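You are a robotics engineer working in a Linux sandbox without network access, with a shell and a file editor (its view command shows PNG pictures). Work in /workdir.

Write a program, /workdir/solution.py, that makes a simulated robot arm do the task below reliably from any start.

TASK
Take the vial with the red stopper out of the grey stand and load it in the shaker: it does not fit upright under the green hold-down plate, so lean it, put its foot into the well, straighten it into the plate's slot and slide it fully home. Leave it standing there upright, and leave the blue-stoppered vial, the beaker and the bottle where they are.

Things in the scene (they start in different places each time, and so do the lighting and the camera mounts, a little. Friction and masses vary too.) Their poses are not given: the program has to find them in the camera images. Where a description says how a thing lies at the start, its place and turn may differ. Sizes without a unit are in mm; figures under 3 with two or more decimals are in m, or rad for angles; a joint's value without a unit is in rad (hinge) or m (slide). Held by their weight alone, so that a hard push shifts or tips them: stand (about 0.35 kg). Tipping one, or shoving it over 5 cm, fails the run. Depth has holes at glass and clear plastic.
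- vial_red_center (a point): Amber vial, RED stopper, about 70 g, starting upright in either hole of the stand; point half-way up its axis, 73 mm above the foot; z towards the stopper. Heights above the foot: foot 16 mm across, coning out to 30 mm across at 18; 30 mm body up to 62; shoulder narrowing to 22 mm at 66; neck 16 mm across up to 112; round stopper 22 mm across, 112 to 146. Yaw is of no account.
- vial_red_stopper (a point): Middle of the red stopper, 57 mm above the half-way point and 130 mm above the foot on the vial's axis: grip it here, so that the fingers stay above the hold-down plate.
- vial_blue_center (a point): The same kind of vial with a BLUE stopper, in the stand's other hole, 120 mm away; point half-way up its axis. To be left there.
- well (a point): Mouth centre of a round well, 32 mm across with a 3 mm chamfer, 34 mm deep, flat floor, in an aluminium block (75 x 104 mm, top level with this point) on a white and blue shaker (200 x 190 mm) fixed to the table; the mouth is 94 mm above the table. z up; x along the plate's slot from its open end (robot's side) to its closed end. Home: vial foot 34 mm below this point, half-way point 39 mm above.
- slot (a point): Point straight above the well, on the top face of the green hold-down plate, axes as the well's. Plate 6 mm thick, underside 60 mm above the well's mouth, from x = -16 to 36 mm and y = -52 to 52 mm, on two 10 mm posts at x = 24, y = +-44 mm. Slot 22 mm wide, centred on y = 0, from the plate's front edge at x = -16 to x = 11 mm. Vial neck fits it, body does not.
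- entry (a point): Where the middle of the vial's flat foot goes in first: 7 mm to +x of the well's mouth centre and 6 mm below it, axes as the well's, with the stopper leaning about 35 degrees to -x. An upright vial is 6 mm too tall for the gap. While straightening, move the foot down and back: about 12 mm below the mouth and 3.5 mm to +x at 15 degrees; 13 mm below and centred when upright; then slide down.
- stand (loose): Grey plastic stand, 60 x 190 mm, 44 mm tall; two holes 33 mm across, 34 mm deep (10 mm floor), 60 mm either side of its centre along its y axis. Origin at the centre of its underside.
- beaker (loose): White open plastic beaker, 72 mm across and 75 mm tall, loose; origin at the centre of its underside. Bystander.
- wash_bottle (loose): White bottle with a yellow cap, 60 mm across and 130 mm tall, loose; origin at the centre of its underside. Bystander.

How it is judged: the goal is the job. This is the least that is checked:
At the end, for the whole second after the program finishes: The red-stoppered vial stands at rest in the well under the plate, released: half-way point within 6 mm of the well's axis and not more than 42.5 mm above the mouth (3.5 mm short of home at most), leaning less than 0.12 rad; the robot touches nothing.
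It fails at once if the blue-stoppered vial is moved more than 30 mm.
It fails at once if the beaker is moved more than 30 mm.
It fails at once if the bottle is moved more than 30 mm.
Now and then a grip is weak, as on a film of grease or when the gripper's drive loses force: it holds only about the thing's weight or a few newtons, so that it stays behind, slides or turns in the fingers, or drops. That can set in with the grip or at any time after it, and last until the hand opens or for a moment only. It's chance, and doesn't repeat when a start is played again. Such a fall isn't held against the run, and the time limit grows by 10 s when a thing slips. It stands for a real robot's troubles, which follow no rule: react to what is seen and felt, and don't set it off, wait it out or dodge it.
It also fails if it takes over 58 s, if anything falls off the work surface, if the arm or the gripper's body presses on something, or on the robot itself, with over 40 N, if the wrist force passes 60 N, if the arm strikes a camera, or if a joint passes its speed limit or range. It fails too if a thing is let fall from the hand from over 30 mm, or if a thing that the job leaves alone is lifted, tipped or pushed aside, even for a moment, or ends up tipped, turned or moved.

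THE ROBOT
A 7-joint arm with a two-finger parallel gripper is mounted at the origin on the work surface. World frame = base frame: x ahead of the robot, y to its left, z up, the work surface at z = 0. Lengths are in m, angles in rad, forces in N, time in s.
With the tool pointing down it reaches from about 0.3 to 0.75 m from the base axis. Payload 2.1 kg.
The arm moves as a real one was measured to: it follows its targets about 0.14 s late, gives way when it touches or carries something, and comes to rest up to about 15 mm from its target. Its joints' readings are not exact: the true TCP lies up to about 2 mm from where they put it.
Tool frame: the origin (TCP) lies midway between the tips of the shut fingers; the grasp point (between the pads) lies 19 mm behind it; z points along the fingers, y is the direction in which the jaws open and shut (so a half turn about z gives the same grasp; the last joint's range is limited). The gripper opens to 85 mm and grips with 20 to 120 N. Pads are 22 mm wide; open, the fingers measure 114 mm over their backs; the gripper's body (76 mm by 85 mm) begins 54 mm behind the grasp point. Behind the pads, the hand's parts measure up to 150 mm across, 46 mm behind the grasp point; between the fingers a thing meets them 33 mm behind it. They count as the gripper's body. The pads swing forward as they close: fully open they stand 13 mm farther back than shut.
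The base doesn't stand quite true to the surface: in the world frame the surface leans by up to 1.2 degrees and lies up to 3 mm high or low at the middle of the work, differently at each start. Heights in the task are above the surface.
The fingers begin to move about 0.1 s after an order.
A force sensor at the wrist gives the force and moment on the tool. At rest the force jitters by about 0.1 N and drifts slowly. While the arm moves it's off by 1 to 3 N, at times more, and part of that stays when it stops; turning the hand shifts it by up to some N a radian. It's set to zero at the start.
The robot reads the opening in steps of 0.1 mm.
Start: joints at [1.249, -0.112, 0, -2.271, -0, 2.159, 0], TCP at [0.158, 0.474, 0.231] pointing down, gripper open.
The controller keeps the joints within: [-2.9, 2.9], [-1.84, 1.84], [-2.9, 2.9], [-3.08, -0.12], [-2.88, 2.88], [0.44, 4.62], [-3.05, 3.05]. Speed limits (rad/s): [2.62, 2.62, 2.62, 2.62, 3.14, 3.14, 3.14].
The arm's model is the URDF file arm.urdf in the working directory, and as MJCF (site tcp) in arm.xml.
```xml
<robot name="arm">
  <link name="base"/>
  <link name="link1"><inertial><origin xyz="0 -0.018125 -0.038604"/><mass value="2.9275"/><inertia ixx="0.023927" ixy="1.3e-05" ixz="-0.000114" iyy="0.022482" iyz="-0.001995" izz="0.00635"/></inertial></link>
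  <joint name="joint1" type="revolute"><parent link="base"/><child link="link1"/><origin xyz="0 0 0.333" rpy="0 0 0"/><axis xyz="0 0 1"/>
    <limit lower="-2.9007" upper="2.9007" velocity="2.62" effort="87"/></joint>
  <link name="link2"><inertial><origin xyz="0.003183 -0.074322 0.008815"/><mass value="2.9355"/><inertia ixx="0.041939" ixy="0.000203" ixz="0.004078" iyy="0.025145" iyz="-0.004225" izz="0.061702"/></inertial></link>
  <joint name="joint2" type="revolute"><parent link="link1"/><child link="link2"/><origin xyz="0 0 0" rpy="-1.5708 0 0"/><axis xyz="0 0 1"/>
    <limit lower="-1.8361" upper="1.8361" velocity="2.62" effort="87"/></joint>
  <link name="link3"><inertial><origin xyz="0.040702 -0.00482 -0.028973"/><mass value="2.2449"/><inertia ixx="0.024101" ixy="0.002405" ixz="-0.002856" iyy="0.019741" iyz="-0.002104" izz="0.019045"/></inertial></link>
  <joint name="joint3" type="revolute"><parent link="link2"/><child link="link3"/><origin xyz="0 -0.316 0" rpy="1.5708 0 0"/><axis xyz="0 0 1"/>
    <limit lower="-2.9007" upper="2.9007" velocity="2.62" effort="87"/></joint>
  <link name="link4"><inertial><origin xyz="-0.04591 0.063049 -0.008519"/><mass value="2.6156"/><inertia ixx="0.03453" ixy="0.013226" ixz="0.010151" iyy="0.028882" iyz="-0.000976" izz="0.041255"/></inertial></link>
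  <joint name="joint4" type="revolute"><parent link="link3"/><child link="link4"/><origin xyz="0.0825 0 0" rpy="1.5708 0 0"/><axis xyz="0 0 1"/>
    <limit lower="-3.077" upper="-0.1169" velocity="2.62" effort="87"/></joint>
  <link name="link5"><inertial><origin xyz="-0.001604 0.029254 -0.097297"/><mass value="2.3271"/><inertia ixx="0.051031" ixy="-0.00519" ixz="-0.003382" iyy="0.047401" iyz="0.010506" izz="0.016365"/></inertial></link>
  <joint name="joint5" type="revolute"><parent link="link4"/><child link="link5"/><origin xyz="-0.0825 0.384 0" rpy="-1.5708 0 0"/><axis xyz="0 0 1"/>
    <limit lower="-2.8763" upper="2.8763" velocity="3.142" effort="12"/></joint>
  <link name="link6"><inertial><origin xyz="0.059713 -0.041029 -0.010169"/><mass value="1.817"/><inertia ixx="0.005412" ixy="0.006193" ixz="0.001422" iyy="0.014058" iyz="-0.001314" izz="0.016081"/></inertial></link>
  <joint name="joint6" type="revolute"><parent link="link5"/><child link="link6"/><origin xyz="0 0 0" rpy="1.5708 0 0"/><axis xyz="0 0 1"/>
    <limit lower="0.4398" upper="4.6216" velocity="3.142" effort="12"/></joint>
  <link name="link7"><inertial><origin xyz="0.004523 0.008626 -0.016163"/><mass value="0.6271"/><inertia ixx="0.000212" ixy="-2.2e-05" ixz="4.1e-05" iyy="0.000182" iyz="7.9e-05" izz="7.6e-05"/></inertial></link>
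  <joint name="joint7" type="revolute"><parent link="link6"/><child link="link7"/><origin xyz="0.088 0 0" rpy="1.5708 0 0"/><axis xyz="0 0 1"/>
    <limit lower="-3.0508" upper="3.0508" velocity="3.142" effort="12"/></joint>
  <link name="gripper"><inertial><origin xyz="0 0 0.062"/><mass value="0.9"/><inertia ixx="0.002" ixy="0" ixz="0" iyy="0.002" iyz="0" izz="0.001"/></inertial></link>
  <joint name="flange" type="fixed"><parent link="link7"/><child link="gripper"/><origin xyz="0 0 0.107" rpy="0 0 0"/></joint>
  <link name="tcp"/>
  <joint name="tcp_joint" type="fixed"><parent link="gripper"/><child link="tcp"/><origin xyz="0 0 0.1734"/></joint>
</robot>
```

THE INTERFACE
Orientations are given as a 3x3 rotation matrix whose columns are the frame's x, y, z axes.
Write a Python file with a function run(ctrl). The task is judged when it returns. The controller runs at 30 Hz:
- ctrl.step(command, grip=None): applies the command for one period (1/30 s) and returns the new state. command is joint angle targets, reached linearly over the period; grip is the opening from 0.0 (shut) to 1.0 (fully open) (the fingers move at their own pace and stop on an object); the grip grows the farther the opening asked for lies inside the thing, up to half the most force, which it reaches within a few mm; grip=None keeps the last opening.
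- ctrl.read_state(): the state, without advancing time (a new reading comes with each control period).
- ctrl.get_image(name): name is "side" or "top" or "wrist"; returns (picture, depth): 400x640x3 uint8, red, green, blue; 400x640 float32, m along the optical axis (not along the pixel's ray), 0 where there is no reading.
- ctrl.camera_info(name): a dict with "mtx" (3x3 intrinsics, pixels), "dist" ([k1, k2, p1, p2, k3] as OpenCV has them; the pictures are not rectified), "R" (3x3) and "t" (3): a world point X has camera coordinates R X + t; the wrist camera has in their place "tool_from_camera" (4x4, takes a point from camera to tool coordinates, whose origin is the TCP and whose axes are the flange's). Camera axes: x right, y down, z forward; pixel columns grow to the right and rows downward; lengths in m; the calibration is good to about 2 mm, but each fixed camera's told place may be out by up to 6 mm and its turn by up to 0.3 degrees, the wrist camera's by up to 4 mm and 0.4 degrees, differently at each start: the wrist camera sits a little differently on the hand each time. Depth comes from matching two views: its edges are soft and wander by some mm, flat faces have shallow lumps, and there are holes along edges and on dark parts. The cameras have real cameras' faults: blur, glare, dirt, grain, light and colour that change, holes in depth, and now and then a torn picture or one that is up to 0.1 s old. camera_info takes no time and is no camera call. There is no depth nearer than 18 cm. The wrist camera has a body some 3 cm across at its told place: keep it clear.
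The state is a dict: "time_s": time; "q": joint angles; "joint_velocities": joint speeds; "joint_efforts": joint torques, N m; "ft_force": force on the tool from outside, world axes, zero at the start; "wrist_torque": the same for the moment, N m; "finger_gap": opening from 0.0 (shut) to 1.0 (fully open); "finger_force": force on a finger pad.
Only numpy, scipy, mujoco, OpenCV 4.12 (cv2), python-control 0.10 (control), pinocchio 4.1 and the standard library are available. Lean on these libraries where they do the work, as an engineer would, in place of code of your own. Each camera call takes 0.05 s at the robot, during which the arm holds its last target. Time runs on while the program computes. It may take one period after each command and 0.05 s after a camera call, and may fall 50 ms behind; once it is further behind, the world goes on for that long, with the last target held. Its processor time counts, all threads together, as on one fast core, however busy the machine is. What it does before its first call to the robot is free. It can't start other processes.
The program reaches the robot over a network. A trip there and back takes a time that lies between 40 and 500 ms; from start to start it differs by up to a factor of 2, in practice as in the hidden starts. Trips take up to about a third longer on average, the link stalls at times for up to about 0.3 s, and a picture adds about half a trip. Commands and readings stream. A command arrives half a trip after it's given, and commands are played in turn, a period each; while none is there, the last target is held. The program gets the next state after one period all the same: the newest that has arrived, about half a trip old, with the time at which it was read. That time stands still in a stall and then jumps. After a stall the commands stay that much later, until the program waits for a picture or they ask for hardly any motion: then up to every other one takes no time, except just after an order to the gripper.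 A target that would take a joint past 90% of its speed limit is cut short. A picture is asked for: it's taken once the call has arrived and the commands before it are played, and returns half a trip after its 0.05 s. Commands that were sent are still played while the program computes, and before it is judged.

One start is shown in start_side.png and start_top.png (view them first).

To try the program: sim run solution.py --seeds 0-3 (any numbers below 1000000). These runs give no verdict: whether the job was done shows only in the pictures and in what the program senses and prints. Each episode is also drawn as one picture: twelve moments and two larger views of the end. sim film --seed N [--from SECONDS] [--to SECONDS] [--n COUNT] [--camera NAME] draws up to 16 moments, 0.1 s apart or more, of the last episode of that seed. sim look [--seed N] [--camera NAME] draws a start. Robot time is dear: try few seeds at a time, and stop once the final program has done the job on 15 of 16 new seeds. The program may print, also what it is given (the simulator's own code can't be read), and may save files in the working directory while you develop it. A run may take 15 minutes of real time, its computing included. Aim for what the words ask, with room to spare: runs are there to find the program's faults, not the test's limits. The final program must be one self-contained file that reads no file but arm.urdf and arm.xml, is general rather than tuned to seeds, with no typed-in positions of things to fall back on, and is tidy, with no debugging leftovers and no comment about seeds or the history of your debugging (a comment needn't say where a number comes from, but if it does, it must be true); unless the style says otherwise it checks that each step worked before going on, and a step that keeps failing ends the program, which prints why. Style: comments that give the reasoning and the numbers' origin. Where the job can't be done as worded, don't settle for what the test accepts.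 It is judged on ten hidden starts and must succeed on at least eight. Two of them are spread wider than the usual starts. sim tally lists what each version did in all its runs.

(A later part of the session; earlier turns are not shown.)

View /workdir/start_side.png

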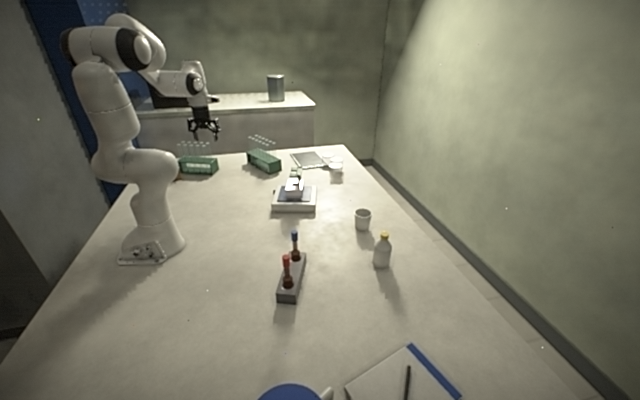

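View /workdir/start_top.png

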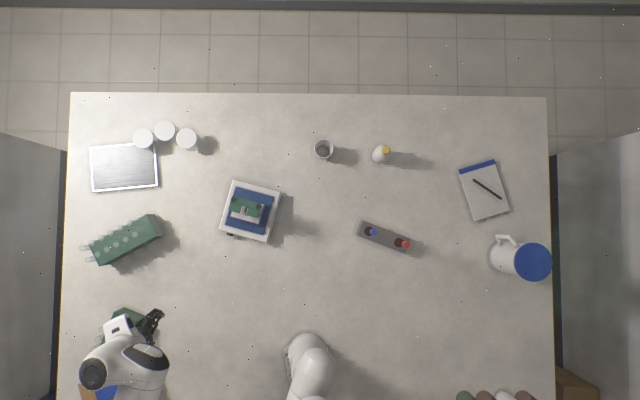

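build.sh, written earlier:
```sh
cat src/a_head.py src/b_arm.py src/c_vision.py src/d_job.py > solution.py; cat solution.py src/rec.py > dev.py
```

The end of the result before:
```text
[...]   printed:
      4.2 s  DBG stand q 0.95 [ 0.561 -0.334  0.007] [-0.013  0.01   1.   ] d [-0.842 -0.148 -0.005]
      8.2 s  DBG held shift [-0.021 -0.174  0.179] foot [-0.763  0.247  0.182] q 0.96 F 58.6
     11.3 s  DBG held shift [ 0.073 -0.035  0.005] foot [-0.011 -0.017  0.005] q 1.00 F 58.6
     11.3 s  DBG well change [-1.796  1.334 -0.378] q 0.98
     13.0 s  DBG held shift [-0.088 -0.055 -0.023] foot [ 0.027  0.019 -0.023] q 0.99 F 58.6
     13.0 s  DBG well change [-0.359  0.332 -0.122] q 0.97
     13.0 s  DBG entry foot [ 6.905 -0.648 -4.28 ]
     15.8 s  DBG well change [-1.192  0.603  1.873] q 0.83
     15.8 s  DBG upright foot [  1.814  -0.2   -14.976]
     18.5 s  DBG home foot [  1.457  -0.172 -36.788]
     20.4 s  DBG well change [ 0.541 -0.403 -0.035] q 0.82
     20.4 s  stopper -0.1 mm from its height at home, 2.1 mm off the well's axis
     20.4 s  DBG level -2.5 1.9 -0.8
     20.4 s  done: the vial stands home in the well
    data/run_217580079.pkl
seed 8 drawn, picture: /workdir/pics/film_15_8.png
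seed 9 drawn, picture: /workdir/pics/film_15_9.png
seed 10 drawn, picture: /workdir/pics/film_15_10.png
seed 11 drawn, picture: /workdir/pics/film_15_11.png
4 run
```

```bash
cd /workdir; python show.py 217579441 4:
```

View /workdir/m.png

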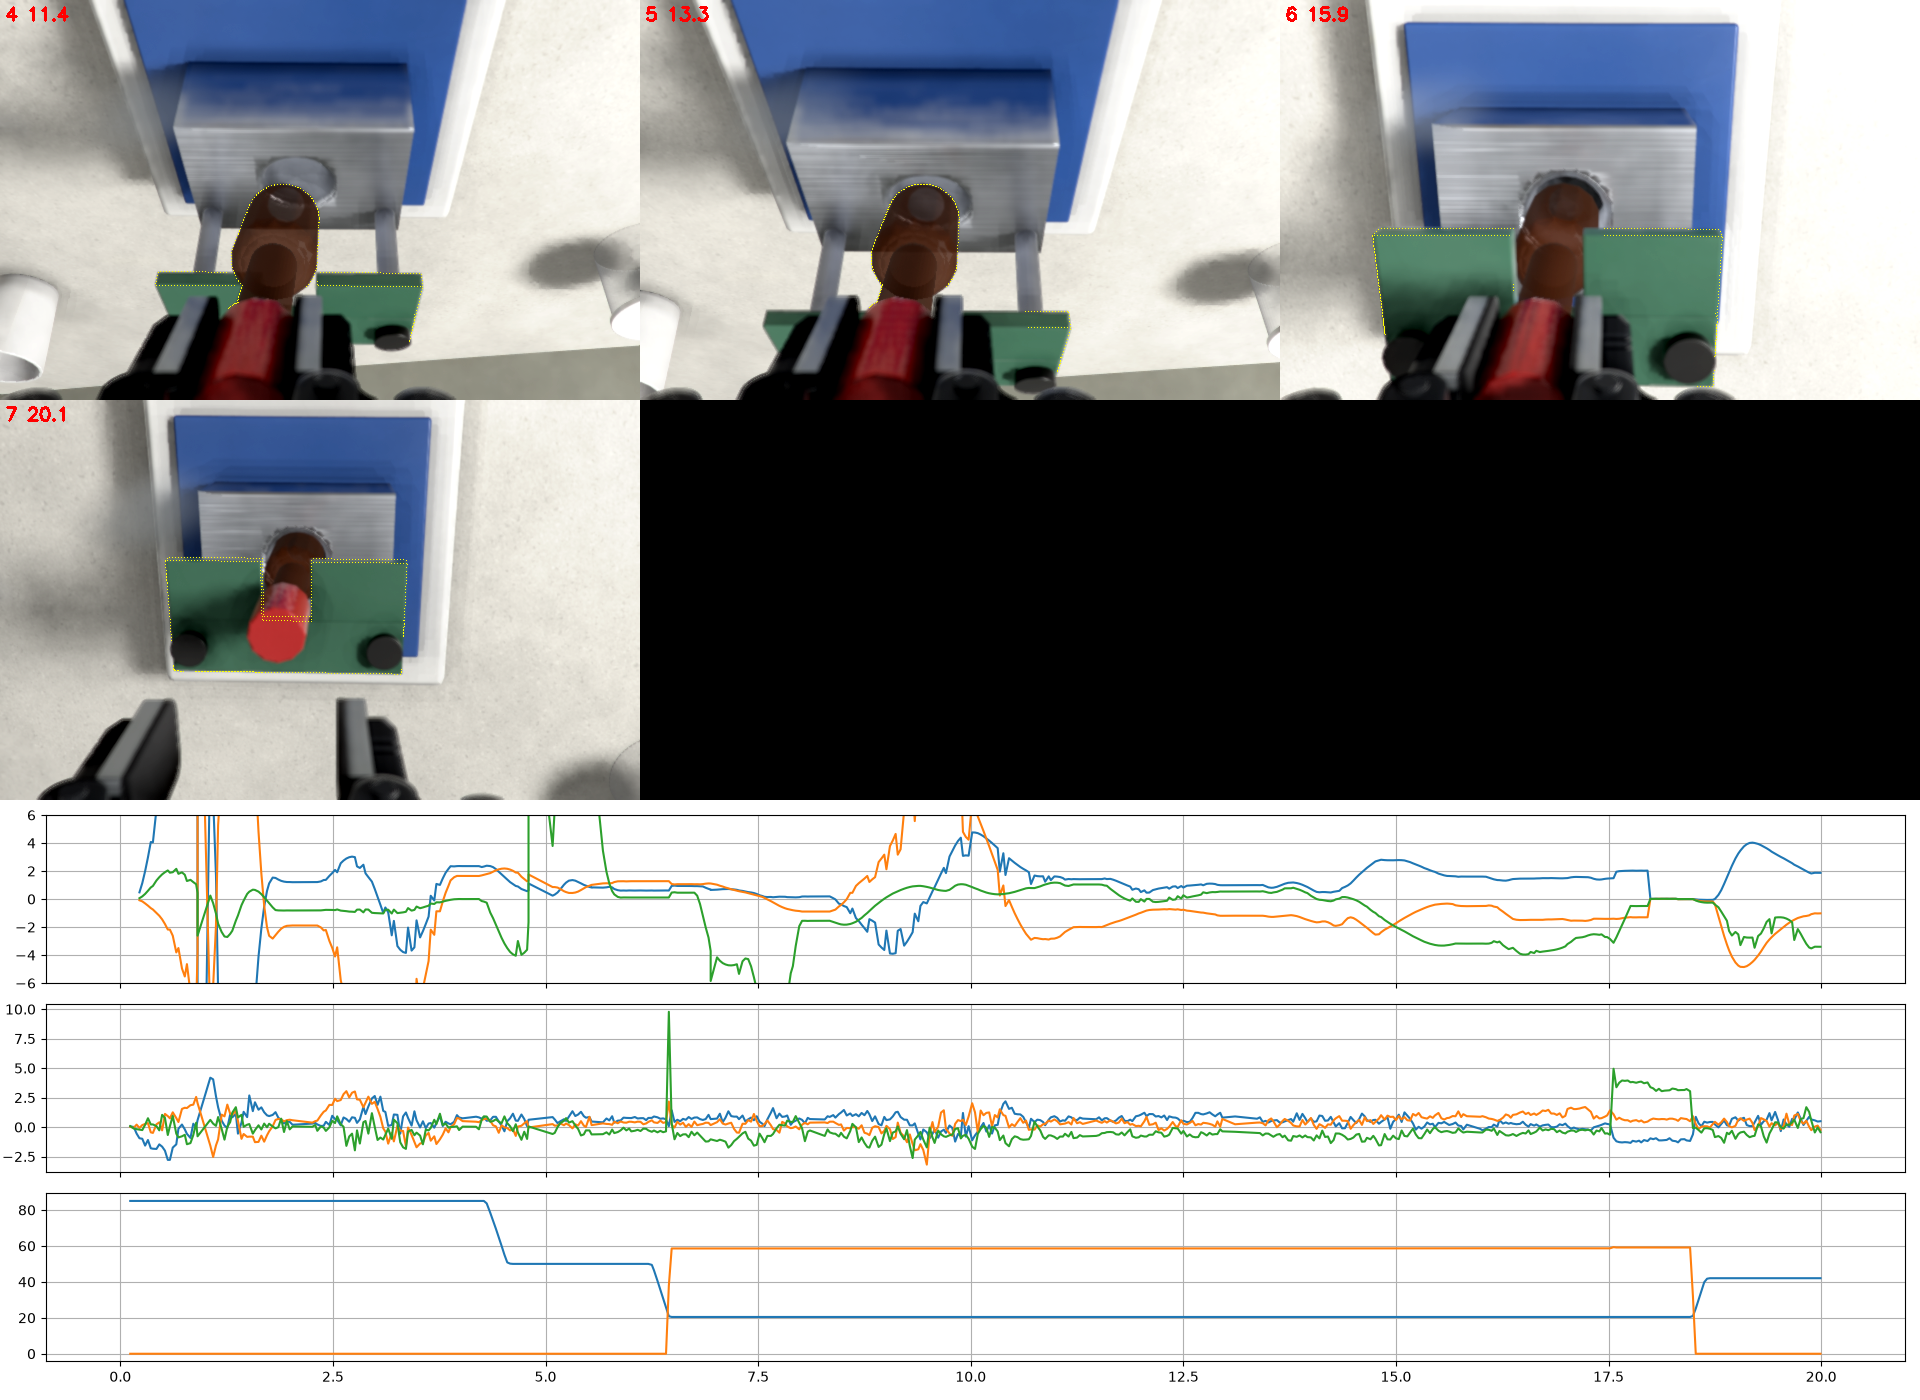

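```bash
cd /workdir; cat > id3.py <<'E'
import pickle,glob
from solution import *
from probe import m,d
import matplotlib; matplotlib.use('Agg'); import matplotlib.pyplot as plt
np.set_printoptions(precision=3,suppress=True,linewidth=160)
T=[];V=[];Q=[];GG=[];ID=[]
for n,f in enumerate(sorted(glob.glob('data/run_*'))):
    L=pickle.load(open(f,'rb'))['log'];c=np.array([l[0] for l in L]);g=lambda n:np.array([l[2][n] for l in L])
    t=g('time_s');q=g('q');v=g('joint_velocities');e=g('joint_efforts');N=len(t)
    Ks=[];Dv=[];G=[];I=[];a=gaussian_filter1d(np.gradient(v,DT,axis=0),1,axis=0)
    for i in range(N):
        d.qpos[:]=q[i];d.qvel[:]=0;mujoco.mj_forward(m,d);G.append(d.qfrc_bias.copy());J=np.zeros((6,7));mujoco.mj_jacBody(m,d,J[:3],J[3:],m.nbody-1)
        Ks.append(np.diag(JOINT_K)+J.T@(FLANGE_K[:,None]*J));Dv.append((np.diag(JOINT_D)+J.T@(FLANGE_D[:,None]*J))@v[i])
        d.qvel[:]=v[i];d.qacc[:]=a[i];mujoco.mj_inverse(m,d);Jt=np.zeros((3,7));mujoco.mj_jacSite(m,d,Jt,None,0);I.append(d.qfrc_inverse-G[-1]+(0.7*Jt[2] if L[i][2]['finger_force']>5 else 0))
    Ks,Dv,G,I=map(np.array,(Ks,Dv,G,I));lags=np.arange(1,12,.25);idx=np.arange(N)
    tau=np.array([np.einsum('nij,nj->ni',Ks,np.stack([np.interp(idx-l,idx,c[:,j]) for j in range(7)],1)-q)-Dv for l in lags])
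    r=tau-(e-G);r-=np.median(r[7],0);cost=gaussian_filter1d(np.minimum(np.abs(r).sum(2),5),5,axis=1);b=cost.argmin(0);tau=tau[b,idx]
    ok=(cost.min(0)<1.2)&(np.abs(a).max(1)<1.5)&(t<15.5)
    T.append((tau-I)[ok]);V.append(v[ok]);Q.append(q[ok]);GG.append(G[ok]);ID.append(np.full(ok.sum(),n))
T,V,Q,GG,ID=map(np.concatenate,(T,V,Q,GG,ID));print(len(T))
fig,ax=plt.subplots(7,4,figsize=(20,16))
for j in range(7):
    ok=abs(V[:,j])>.015;sg=np.sign(V[ok,j]);r=T[ok,j]-FRICTION[j]*sg-BIAS[j]
    for name,A in (('const',np.c_[sg,sg*0+1]),('qj',np.c_[sg,sg*0+1,Q[ok,j]]),('G',np.c_[sg,sg*0+1,GG[ok,j]]),('all',np.c_[sg,sg*0+1,Q[ok]])):
        co=least_squares(lambda z:A@z-r,np.zeros(A.shape[1]),loss='soft_l1',f_scale=.05).x;print(j,name,co,np.round(np.percentile(abs(A@co-r),[50,90]),3))
    for k,x in enumerate((Q[ok,j],GG[ok,j],Q[ok,0],ID[ok]+sg*.2)): ax[j,k].scatter(x,r,c=sg,s=3);ax[j,k].set_ylim(-1.2,1.2);ax[j,k].grid()
plt.tight_layout();plt.savefig('m.png',dpi=80)
E
python id3.py
```

View /workdir/m.png

```text
3052
0 const [ 0.045 -0.033] [0.193 0.378]
0 qj [ 0.044 -0.031  0.015] [0.193 0.376]
0 G [ 0.045 -0.033  0.   ] [0.193 0.378]
0 all [ 0.069 -0.357  0.626  0.661  0.645 -0.298  0.107 -0.175  0.049] [0.073 0.251]
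1 const [0.103 0.023] [0.208 0.558]
1 qj [-0.006  0.098 -0.746] [0.112 0.346]
1 G [-0.02   0.679  0.022] [0.1   0.288]
1 all [-0.046 -0.869  0.057 -0.145  0.158 -0.423  0.048  0.002  0.001] [0.101 0.345]
2 const [-0.002 -0.193] [0.207 0.522]
2 qj [-0.019 -0.272  0.245] [0.192 0.504]
2 G [0.072 0.01  0.055] [0.119 0.41 ]
2 all [ 0.043  0.379  1.     0.751  1.115 -0.718 -0.925 -0.853 -0.715] [0.074 0.203]
3 const [ 0.039 -0.191] [0.094 0.269]
3 qj [0.056 0.019 0.097] [0.093 0.25 ]
3 G [ 0.059 -0.89   0.032] [0.092 0.249]
3 all [ 0.035  1.085  0.105 -0.654 -0.006  0.753  0.106  0.164  0.139] [0.068 0.24 ]
4 const [-0.024 -0.026] [0.031 0.12 ]
4 qj [-0.022 -0.029 -0.02 ] [0.028 0.123]
4 G [-0.018 -0.071  0.058] [0.024 0.127]
4 all [-0.022  0.23   0.05  -0.194 -0.029  0.167  0.013  0.048  0.032] [0.028 0.115]
5 const [ 0.034 -0.008] [0.053 0.151]
5 qj [ 0.021 -0.292  0.117] [0.036 0.13 ]
5 G [ 0.031 -0.243  0.094] [0.047 0.14 ]
5 all [ 0.02  -0.144 -0.026 -0.059 -0.021  0.101  0.051  0.139  0.088] [0.032 0.119]
6 const [0.007 0.014] [0.016 0.033]
6 qj [ 0.003 -0.     0.027] [0.009 0.028]
6 G [ 0.001 -0.005 -1.349] [0.008 0.023]
6 all [ 0.002 -0.084 -0.011  0.003 -0.003  0.006  0.009  0.041  0.022] [0.008 0.024]
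```

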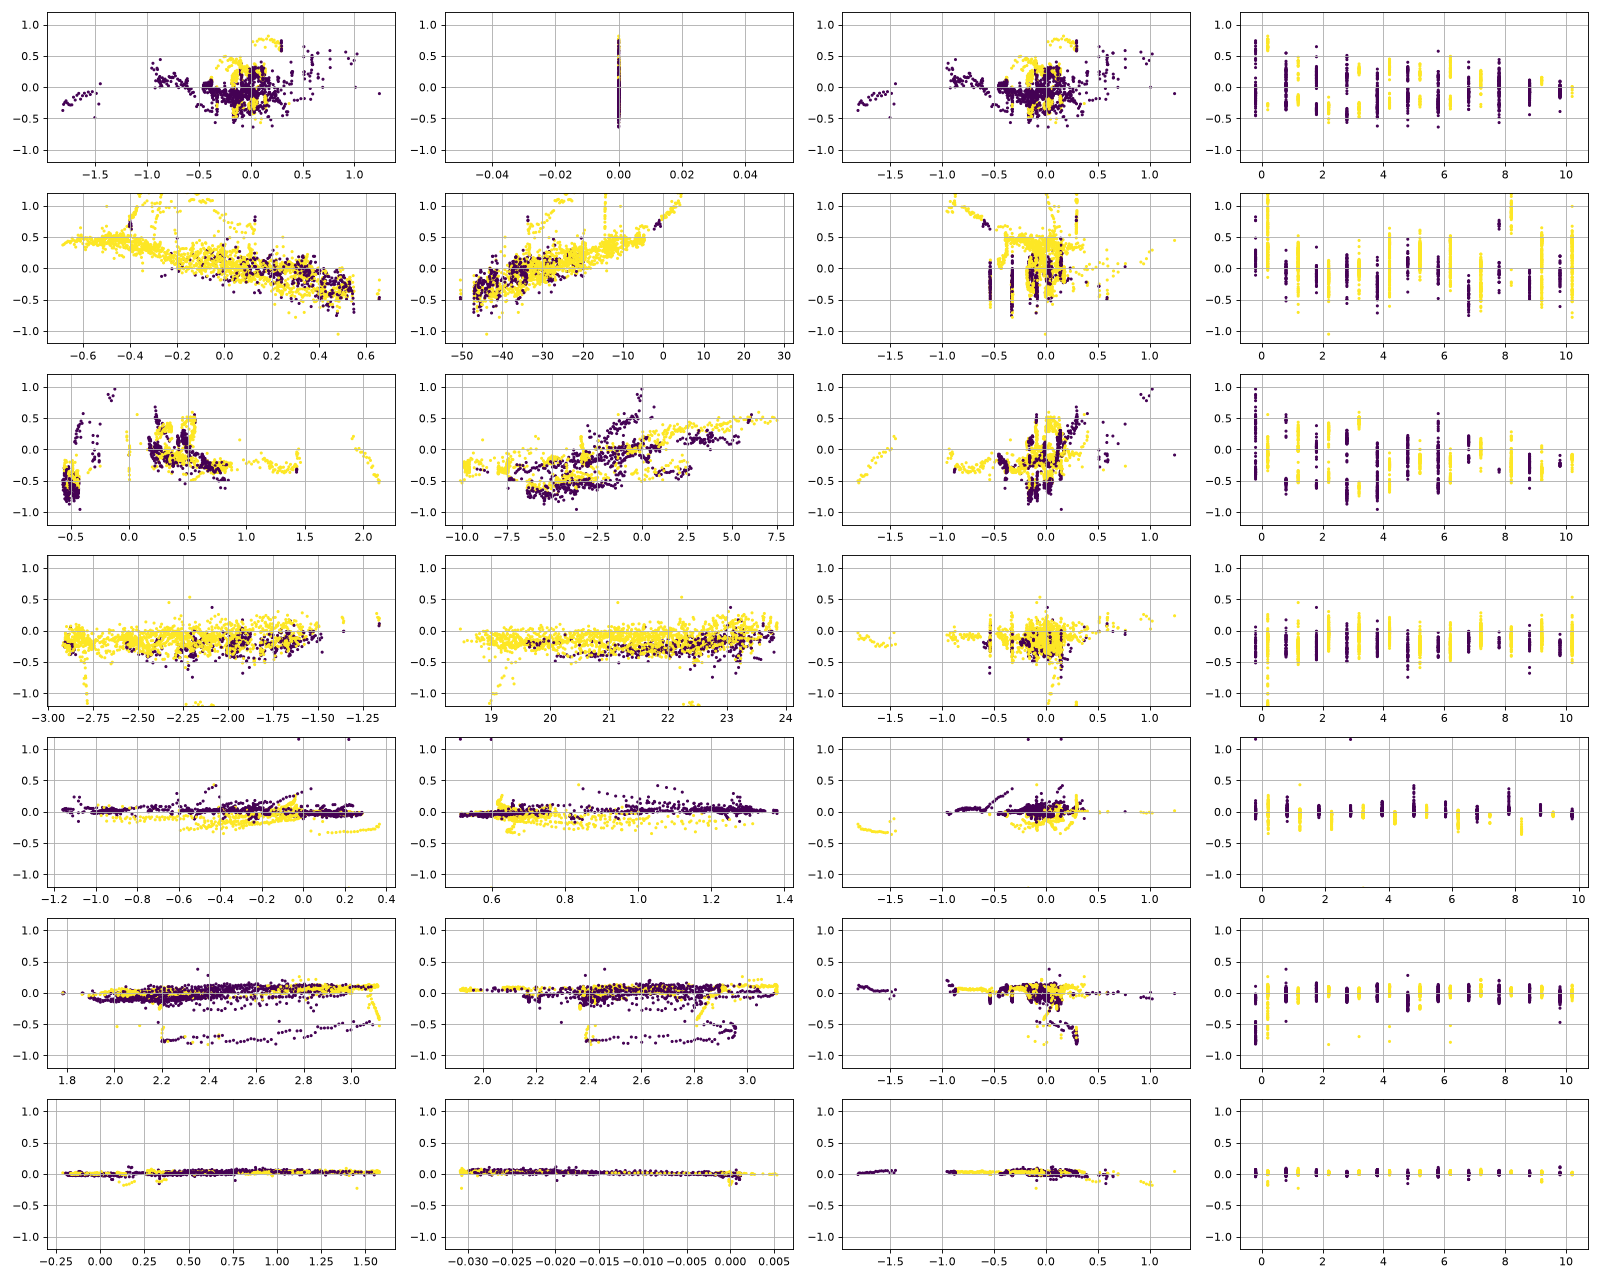

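```bash
cd /workdir; cat >> id3.py <<'E'
A=[];r=[];jj=[]
for q,v,t,G in zip(Q,V,T,GG):
    d.qpos[:]=q;d.qvel[:]=0;F=[]
    for gv in([-1,0,0],[0,-1,0]):
        m.opt.gravity[:]=np.array(gv)*9.81;mujoco.mj_forward(m,d);F.append(d.qfrc_bias.copy())
    J=np.zeros((3,7));mujoco.mj_jacBody(m,d,J,None,m.nbody-1)
    for j in range(7):
        if abs(v[j])>.015: A.append(np.r_[np.eye(7)[j],G[j],J[:,j],F[0][j],F[1][j],J[:,j]*d.xpos[-1]]);r.append(t[j]-FRICTION[j]*np.sign(v[j]));jj.append(j)
A=np.array(A);r=np.array(r);jj=np.array(jj)
for cols in([],[7],[7,8,9,10],[7,11,12],[7,8,9,10,13,14,15],[8,9,10,13,14,15],[8,9,10]):
    B=A[:,list(range(7))+cols];co=least_squares(lambda z:B@z-r,np.zeros(B.shape[1]),lambda z:B.copy(),loss='soft_l1',f_scale=.05).x
    print(cols,co,np.array([np.percentile(abs(B@co-r)[jj==j],80) for j in range(7)]))
E
python id3.py | tail -7
```

```text
[] [ 0.097 -1.296  0.036  0.698  0.05   0.088  0.094] [0.313 0.42  0.409 0.201 0.079 0.106 0.028]
[7] [ 0.097 -0.675  0.141  0.214  0.033  0.032  0.094  0.023] [0.313 0.201 0.373 0.196 0.076 0.102 0.029]
[7, 8, 9, 10] [-0.106 -0.284 -0.068  0.012  0.049 -0.05   0.094  0.004 -0.885  0.361  1.878] [0.205 0.181 0.141 0.156 0.077 0.084 0.028]
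[7, 11, 12] [-0.254 -0.257 -0.246  0.358  0.049  0.051  0.093  0.023 -0.019  0.011] [0.177 0.197 0.146 0.169 0.081 0.083 0.029]
[7, 8, 9, 10, 13, 14, 15] [-0.167 -0.266 -0.12  -0.25   0.045 -0.131  0.094  0.002 -0.832  0.491  1.664  1.387  1.597  0.994] [0.195 0.182 0.137 0.154 0.075 0.079 0.028]
[8, 9, 10, 13, 14, 15] [-0.167 -0.237 -0.117 -0.288  0.045 -0.145  0.094 -0.841  0.491  1.879  1.439  1.626  0.923] [0.196 0.184 0.137 0.155 0.075 0.079 0.028]
[8, 9, 10] [-0.102 -0.239 -0.058 -0.041  0.049 -0.069  0.094 -0.88   0.352  2.173] [0.205 0.185 0.14  0.156 0.075 0.085 0.028]
```

```bash
cd /workdir; python - <<'E'
s=open('src/b_arm.py').read()
s=s.replace("BIAS = np.array([0.17, -1.36, 0.23, 0.87, 0.07, 0.09, 0.08])","BIAS = np.array([-0.10, -0.24, -0.06, -0.04, 0.05, -0.07, 0.09])\nFLANGE_BIAS = np.array([-0.88, 0.35, 2.17])     # the part that acts like a steady force")
s=s.replace("BIAS + self.trim + self.load * J[2]","BIAS + self.trim + (FLANGE_BIAS + [0, 0, self.load]) @ J[:3]")
s=s.replace("-0.5 * FRICTION, 0.5 * FRICTION","-0.6 * FRICTION, 0.6 * FRICTION").replace("np.abs(speed).max() < 0.4","np.abs(speed).max() < 0.6")
a=s.index('    def ik');b=s.index('    def _step')
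s=s[:a]+'''    def ik(self, target, q, swivel=0.05):
        """Joint angles near q. swivel is how freely joint 3 may swing the elbow aside, against 1 for the rest."""
        q = np.array(q, float)
        freedom = np.array([1, 1, swivel, 1, 1, 1, 1])
        for _ in range(60):
            error = pose_error(target, self.fk(q))
            if np.abs(error).max() < 2e-5:
                break
            J = self.jacobian()
            step = freedom * (J.T @ np.linalg.solve((J * freedom) @ J.T + 1e-6 * np.eye(6), error))
            q += step / max(1, np.abs(step).max() / 0.25)
        inside = np.all((q > JOINT_LOW + JOINT_MARGIN) & (q < JOINT_HIGH - JOINT_MARGIN))
        if np.abs(error).max() > 1e-3 or not inside:
            raise Unreachable(target)
        return q

    def solve(self, target):
        """Joint angles for a pose far from the present one: elbow up, wrist turned least."""
        bearing = np.arctan2(target[1, 3], target[0, 3])
        for swivel, wrist in ((0, 0), (0, 1.8), (0, -1.8), (0.05, 0)):
            try:
                return self.ik(target, [bearing, 0, 0, -2.2, 0, 2.2, wrist], swivel)
            except Unreachable:
                continue
        raise Unreachable(target)

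'''+s[b:]
open('src/b_arm.py','w').write(s)
s=open('src/d_job.py').read()
s=s.replace("def remeasure_well(self, view, guess):","def remeasure_well(self, view, guess, rise):")
s=s.replace('''does not show clearly."""
        screens''','''does not show clearly.

        rise is how far its height may be off: the plate's size in the picture
        gives its distance only to about 2 mm, less well than the table's depth did.
        """
        screens''')
s=s.replace("4 * MM, 1.5 * MM, 0.01)","4 * MM, rise, 0.01)")
s=s.replace("remeasure_well(view, self.well_leaning)","remeasure_well(view, self.well_leaning, 1.5 * MM)").replace("remeasure_well(self.wrist_view(), self.well)","remeasure_well(self.wrist_view(), self.well, 0.2 * MM)").replace("remeasure_well(view, self.well)","remeasure_well(view, self.well, 0.2 * MM)").replace("5 * MM, 0.5 * MM, 0.1)","5 * MM, 0.2 * MM, 0.1)")
open('src/d_job.py','w').write(s)
E
sh build.sh; cat > kin.py <<'E'
from solution import *
import solution,sys
np.set_printoptions(precision=2,suppress=True,linewidth=160)
class C:
    def read_state(s): return dict(time_s=0,q=np.array([1.249,-0.112,0,-2.271,0,2.159,0]),ft_force=np.zeros(3),finger_gap=.24,finger_force=59)
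    def camera_info(s,n): return dict(tool_from_camera=np.eye(4))
r=np.random.default_rng(0);rows=[]
for i in range(300):
    j=Job(C());a=j.arm;log=[]
    def st(ref,v,*x,**k): a.ref=ref;a.state['q']=ref;log.append(ref)
    a._step=st
    w=np.r_[r.uniform(.42,.72),r.uniform(.05,.36),.094];yaw=r.uniform(-.55,.55);h=np.r_[r.uniform(.33,.68),r.uniform(-.42,-.05),.01]
    if np.linalg.norm(w-h)<.26: continue
    j.well=j.well_leaning=pose(w,rot('z',yaw));j.hole=h;j.table=Table(np.c_[r.uniform(0,.5,(300,2)),np.zeros(300)]);j.clutter=(h+.12*heading(r.uniform(0,6.3))+[0,0,.14])[None]
    stage='look'
    try:
        a.swing(a.solve(j.well @ pose([15 * MM, 10 * MM, PLATE_TOP + 90 * MM], FLIP)));j.tilt=j.choose_tilt();stage='pick'
        j.look_at(h+[0,0,.13]);v=pose(h,frame([0,0,1],h));T=v@grasp(j.tilt);a.move([T],[1]);j.held=inv(T)@v;a.move([j.raised(T,.11)],[1])
        stage='carry';j.carry(j.well@leaning(*APPROACH[:3]));n=len(log);stage='in';j.pass_through([OVER_RIM,ENTRY]);j.pass_through(STRAIGHTEN);n2=len(log);j.pass_through([(0,-41,0,1)]);stage='up';a.move([j.raised(a.target,.11)],[1])
        L=np.array(log);rows.append(np.r_[w[:2],yaw,j.tilt/DEG,abs(L[:,2]).max(),abs(L[:,4]).max(),L[:,5].max(),L[:,3].min(),L[:,3].max(),abs(np.diff(L[n:n2],axis=0)).max()*30,len(L)/30])
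    except Failure as e: print(stage,w,yaw,h,getattr(j,'tilt',0)/DEG,a.ref)
R=np.array(rows);print(len(R));print(np.percentile(R,[0,50,90,100],axis=0));print(R[np.argsort(-R[:,9])[:8]])
E
python kin.py
```

```text
look [0.7  0.35 0.09] 0.35996272374337 [ 0.58 -0.26  0.01] 0.0 [ 1.25 -0.11  0.   -2.27  0.    2.16  0.  ]
look [0.72 0.33 0.09] 0.024674826306570363 [ 0.51 -0.26  0.01] 0.0 [ 1.25 -0.11  0.   -2.27  0.    2.16  0.  ]
look [0.69 0.33 0.09] 0.032356308334715256 [ 0.45 -0.19  0.01] 0.0 [ 1.25 -0.11  0.   -2.27  0.    2.16  0.  ]
look [0.69 0.34 0.09] 0.42083310629920423 [ 0.35 -0.18  0.01] 0.0 [ 1.25 -0.11  0.   -2.27  0.    2.16  0.  ]
look [0.71 0.29 0.09] -0.2308770368816519 [ 0.36 -0.06  0.01] 0.0 [ 1.25 -0.11  0.   -2.27  0.    2.16  0.  ]
look [0.42 0.06 0.09] -0.11902944958095724 [ 0.46 -0.19  0.01] 0.0 [ 0.16 -0.3   0.   -2.41 -0.    2.12  0.28]
look [0.69 0.35 0.09] 0.233580354539758 [ 0.33 -0.26  0.01] 0.0 [ 1.25 -0.11  0.   -2.27  0.    2.16  0.  ]
look [0.7  0.31 0.09] -0.2687908521065634 [ 0.57 -0.1   0.01] 0.0 [ 1.25 -0.11  0.   -2.27  0.    2.16  0.  ]
look [0.7  0.32 0.09] -0.42799879090215043 [ 0.57 -0.14  0.01] 0.0 [ 1.25 -0.11  0.   -2.27  0.    2.16  0.  ]
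carry [0.43 0.06 0.09] -0.02366019657136842 [ 0.51 -0.4   0.01] 24.0 [-0.67  0.81  0.   -0.89 -0.    1.28 -0.  ]
look [0.42 0.07 0.09] 0.4455054945343352 [ 0.37 -0.37  0.01] 0.0 [ 0.19 -0.31  0.   -2.43 -0.    2.12 -0.25]
look [0.42 0.07 0.09] -0.047413092112136956 [ 0.65 -0.1   0.01] 0.0 [ 0.18 -0.3   0.   -2.42 -0.    2.12  0.23]
look [0.43 0.08 0.09] 0.3168737308733699 [ 0.64 -0.09  0.01] 0.0 [ 0.22 -0.29  0.   -2.41 -0.    2.12 -0.09]
carry [0.62 0.13 0.09] -0.43718350134173767 [ 0.65 -0.41  0.01] 0.0 [-0.56  0.87  0.   -0.82 -0.    1.69 -0.  ]
pick [0.43 0.07 0.09] -0.03433433405789288 [ 0.64 -0.21  0.01] 24.0 [-0.31  0.94  0.   -0.94 -0.    1.46 -0.  ]
look [0.7  0.33 0.09] -0.22550838617840513 [ 0.56 -0.17  0.01] 0.0 [ 1.25 -0.11  0.   -2.27  0.    2.16  0.  ]
look [0.71 0.31 0.09] -0.16012480182876349 [ 0.62 -0.16  0.01] 0.0 [ 1.25 -0.11  0.   -2.27  0.    2.16  0.  ]
262
[[ 0.42  0.05 -0.54  0.    0.01  0.05  2.37 -2.99 -2.17  0.41 12.3 ]
 [ 0.55  0.21  0.    0.    0.07  0.9   2.82 -2.72 -1.58  0.75 13.88]
 [ 0.69  0.32  0.4  12.    0.12  1.06  3.12 -2.37 -1.    1.29 15.59]
 [ 0.72  0.36  0.55 24.    0.15  1.09  3.22 -2.27 -0.51  1.3  17.3 ]]
[[ 0.55  0.31  0.41  0.    0.07  0.78  3.14 -2.66 -0.91  1.3  14.77]
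 [ 0.56  0.2   0.09  0.    0.08  1.07  3.03 -2.73 -1.56  1.3  13.07]
 [ 0.49  0.3   0.37  0.    0.11  1.    3.12 -2.81 -1.56  1.3  13.57]
 [ 0.54  0.19  0.25  0.    0.1   0.72  3.19 -2.85 -1.53  1.3  14.73]
 [ 0.63  0.05 -0.12  0.    0.05  0.97  3.05 -2.6  -1.65  1.3  13.13]
 [ 0.54  0.25  0.21  0.    0.11  1.04  3.06 -2.75 -1.82  1.3  14.2 ]
 [ 0.53  0.12 -0.03  0.    0.1   1.07  3.06 -2.89 -1.59  1.3  13.03]
 [ 0.53  0.28  0.25  0.    0.12  1.05  3.05 -2.8  -1.84  1.3  14.87]]
```

```bash
cd /workdir; python - <<'E'
s=open('src/d_job.py').read()
s=s.replace('''            self.arm.swing(self.arm.solve(self.well @ pose([15 * MM, 10 * MM, PLATE_TOP + 90 * MM], FLIP)))
''','''            self.hover(self.well @ pose([15 * MM, 10 * MM, PLATE_TOP + 90 * MM], FLIP), apply(self.well, PLATE_MIDDLE))
''')
s=s.replace('''        tool = pose(self.table.at(point, height), frame(self.up, point) @ FLIP)
        self.arm.swing(self.arm.solve(tool))
''','''        self.hover(pose(self.table.at(point, height), frame(self.up, point) @ FLIP), point)
''')
s=s.replace('''    def measure_shaker(self):''','''    def hover(self, tool, subject):
        """Goes to a pose for looking down; at the edge of reach, looks at the subject from nearer the base."""
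        across = unit(np.cross(subject, [0, 0, 1]))
        for pitch in np.array([0, 8, 16, 24]) * DEG:
            R = Rotation.from_rotvec(pitch * across).as_matrix()
            if self.arm.is_easy(pose(subject - R @ subject, R) @ tool):
                break
        self.arm.swing(self.arm.solve(pose(subject - R @ subject, R) @ tool))

    def measure_shaker(self):''')
a=s.index('    def choose_tilt');b=s.index('    def look_at')
s=s[:a]+'''    def choose_tilt(self):
        """Leaning towards the base folds the elbow, and a far shaker stretches it; a tilted grip eases either."""
        needed = [self.well @ leaning(*point[:3]) for point in (APPROACH, ENTRY, STRAIGHTEN[-1])]
        needed += [self.over_hole(self.hole, height) for height in (STAND_FLOOR, CARRY_HEIGHT)]
        for tilt in np.array([0, 6, -6, 12, -12, 18, 24]) * DEG:
            if all(self.arm.is_easy(vial @ grasp(tilt)) for vial in needed):
                return tilt
        raise Failure("no one grip lets the arm reach both the stand and the well")

'''+s[b:]
s=s.replace('''        rise = np.clip(0.26 - self.table.height(clear[:3, 3]), 0.01, 0.22)
        arm.move([clear, self.raised(clear, max(rise, LOOK_BACKOFF - 40 * MM))], [0.6, 0.4 + rise / 0.3])
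''','''        rise = max(0.25 - self.table.height(clear[:3, 3]), LOOK_BACKOFF - 40 * MM)
        above = self.raised(clear, rise)
        if not arm.is_easy(above):
            above[:2, 3] -= 40 * MM * unit(above[:2, 3])
        arm.move([clear, above], [0.6, 0.4 + rise / 0.3])
''')
open('src/d_job.py','w').write(s)
s=open('src/b_arm.py').read()
s=s.replace('''    def _step(''','''    def is_easy(self, target):
        """Whether the pose is in reach with the elbow neither folded shut nor nearly straight."""
        try:
            return JOINT_LOW[3] + 0.14 < self.solve(target)[3] < -0.75
        except Unreachable:
            return False

    def _step(''')
open('src/b_arm.py','w').write(s)
s=open('kin.py').read()
s=s.replace("a.swing(a.solve(j.well @ pose([15 * MM, 10 * MM, PLATE_TOP + 90 * MM], FLIP)))","j.hover(j.well @ pose([15 * MM, 10 * MM, PLATE_TOP + 90 * MM], FLIP),apply(j.well,PLATE_MIDDLE))").replace("a.move([j.raised(a.target,.11)],[1])\n","a.state['finger_gap']=.5;j.let_go()\n").replace("r=np.random","Arm.ik.__defaults__=(float(sys.argv[1]),)\nr=np.random").replace(";print(R[np.argsort(-R[:,9])[:8]])","")
open('kin.py','w').write(s)
E
sh build.sh; for s in 0.2 0.5 1; do python kin.py $s > k$s.txt & done; wait; tail -n 30 k*.txt
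```

```text
==> k0.2.txt <==
look [0.45 0.09 0.09] -0.12357075071749951 [ 0.65 -0.22  0.01] 0.0 [ 0.2  -0.2   0.   -2.31 -0.    2.12  0.32]
carry [0.43 0.06 0.09] -0.02366019657136842 [ 0.51 -0.4   0.01] 24.0 [-0.67  0.81  0.   -0.89 -0.    1.28 -0.  ]
carry [0.62 0.13 0.09] -0.43718350134173767 [ 0.65 -0.41  0.01] 0.0 [-0.56  0.87  0.   -0.82 -0.    1.69 -0.  ]
look [0.43 0.07 0.09] -0.03433433405789288 [ 0.64 -0.21  0.01] 0.0 [ 0.18 -0.27  0.   -2.39 -0.    2.12  0.21]
275
[[ 0.42  0.05 -0.54 -6.    0.05  0.05  2.38 -2.99 -2.17  0.42 12.57]
 [ 0.56  0.22  0.    0.    0.26  0.87  2.84 -2.72 -1.57  0.72 14.1 ]
 [ 0.7   0.32  0.41  6.    0.45  1.01  3.14 -2.34 -0.95  1.21 15.52]
 [ 0.72  0.36  0.55 24.    0.56  1.13  3.22 -2.27 -0.76  1.3  16.97]]

==> k0.5.txt <==
carry [0.49 0.1  0.09] -0.16394427092613867 [ 0.46 -0.33  0.01] 0.0 [-0.62  0.07  0.   -2.06 -0.    2.12  0.  ]
look [0.45 0.09 0.09] -0.12357075071749951 [ 0.65 -0.22  0.01] 0.0 [ 0.2  -0.2   0.   -2.31 -0.    2.12  0.32]
carry [0.43 0.06 0.09] -0.02366019657136842 [ 0.51 -0.4   0.01] 24.0 [-0.67  0.81  0.   -0.89 -0.    1.28 -0.  ]
carry [0.62 0.13 0.09] -0.43718350134173767 [ 0.65 -0.41  0.01] 0.0 [-0.56  0.87  0.   -0.82 -0.    1.69 -0.  ]
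look [0.43 0.07 0.09] -0.03433433405789288 [ 0.64 -0.21  0.01] 0.0 [ 0.18 -0.27  0.   -2.39 -0.    2.12  0.21]
274
[[ 0.42  0.05 -0.54 -6.    0.09  0.09  2.39 -3.   -2.17  0.36 12.57]
 [ 0.56  0.22  0.    0.    0.48  0.77  2.85 -2.73 -1.57  0.59 14.02]
 [ 0.7   0.32  0.41  6.    0.91  1.02  3.16 -2.34 -0.95  1.   15.2 ]
 [ 0.72  0.36  0.55 24.    1.29  1.18  3.22 -2.27 -0.75  1.3  16.9 ]]

==> k1.txt <==
look [0.45 0.09 0.09] -0.12357075071749951 [ 0.65 -0.22  0.01] 0.0 [ 0.2  -0.2   0.   -2.31 -0.    2.12  0.32]
carry [0.43 0.06 0.09] -0.02366019657136842 [ 0.51 -0.4   0.01] 24.0 [-0.67  0.81  0.   -0.89 -0.    1.28 -0.  ]
carry [0.62 0.13 0.09] -0.43718350134173767 [ 0.65 -0.41  0.01] 0.0 [-0.56  0.87  0.   -0.82 -0.    1.69 -0.  ]
look [0.43 0.07 0.09] -0.03433433405789288 [ 0.64 -0.21  0.01] 0.0 [ 0.18 -0.27  0.   -2.39 -0.    2.12  0.21]
275
[[ 0.42  0.05 -0.54 -6.    0.14  0.13  2.38 -3.   -2.17  0.31 12.57]
 [ 0.56  0.22  0.    0.    0.68  0.5   2.88 -2.73 -1.57  0.56 14.  ]
 [ 0.7   0.32  0.41  6.    1.26  1.05  3.17 -2.34 -0.95  0.94 15.33]
 [ 0.72  0.36  0.55 24.    2.46  1.23  3.22 -2.27 -0.74  1.3  30.1 ]]
```

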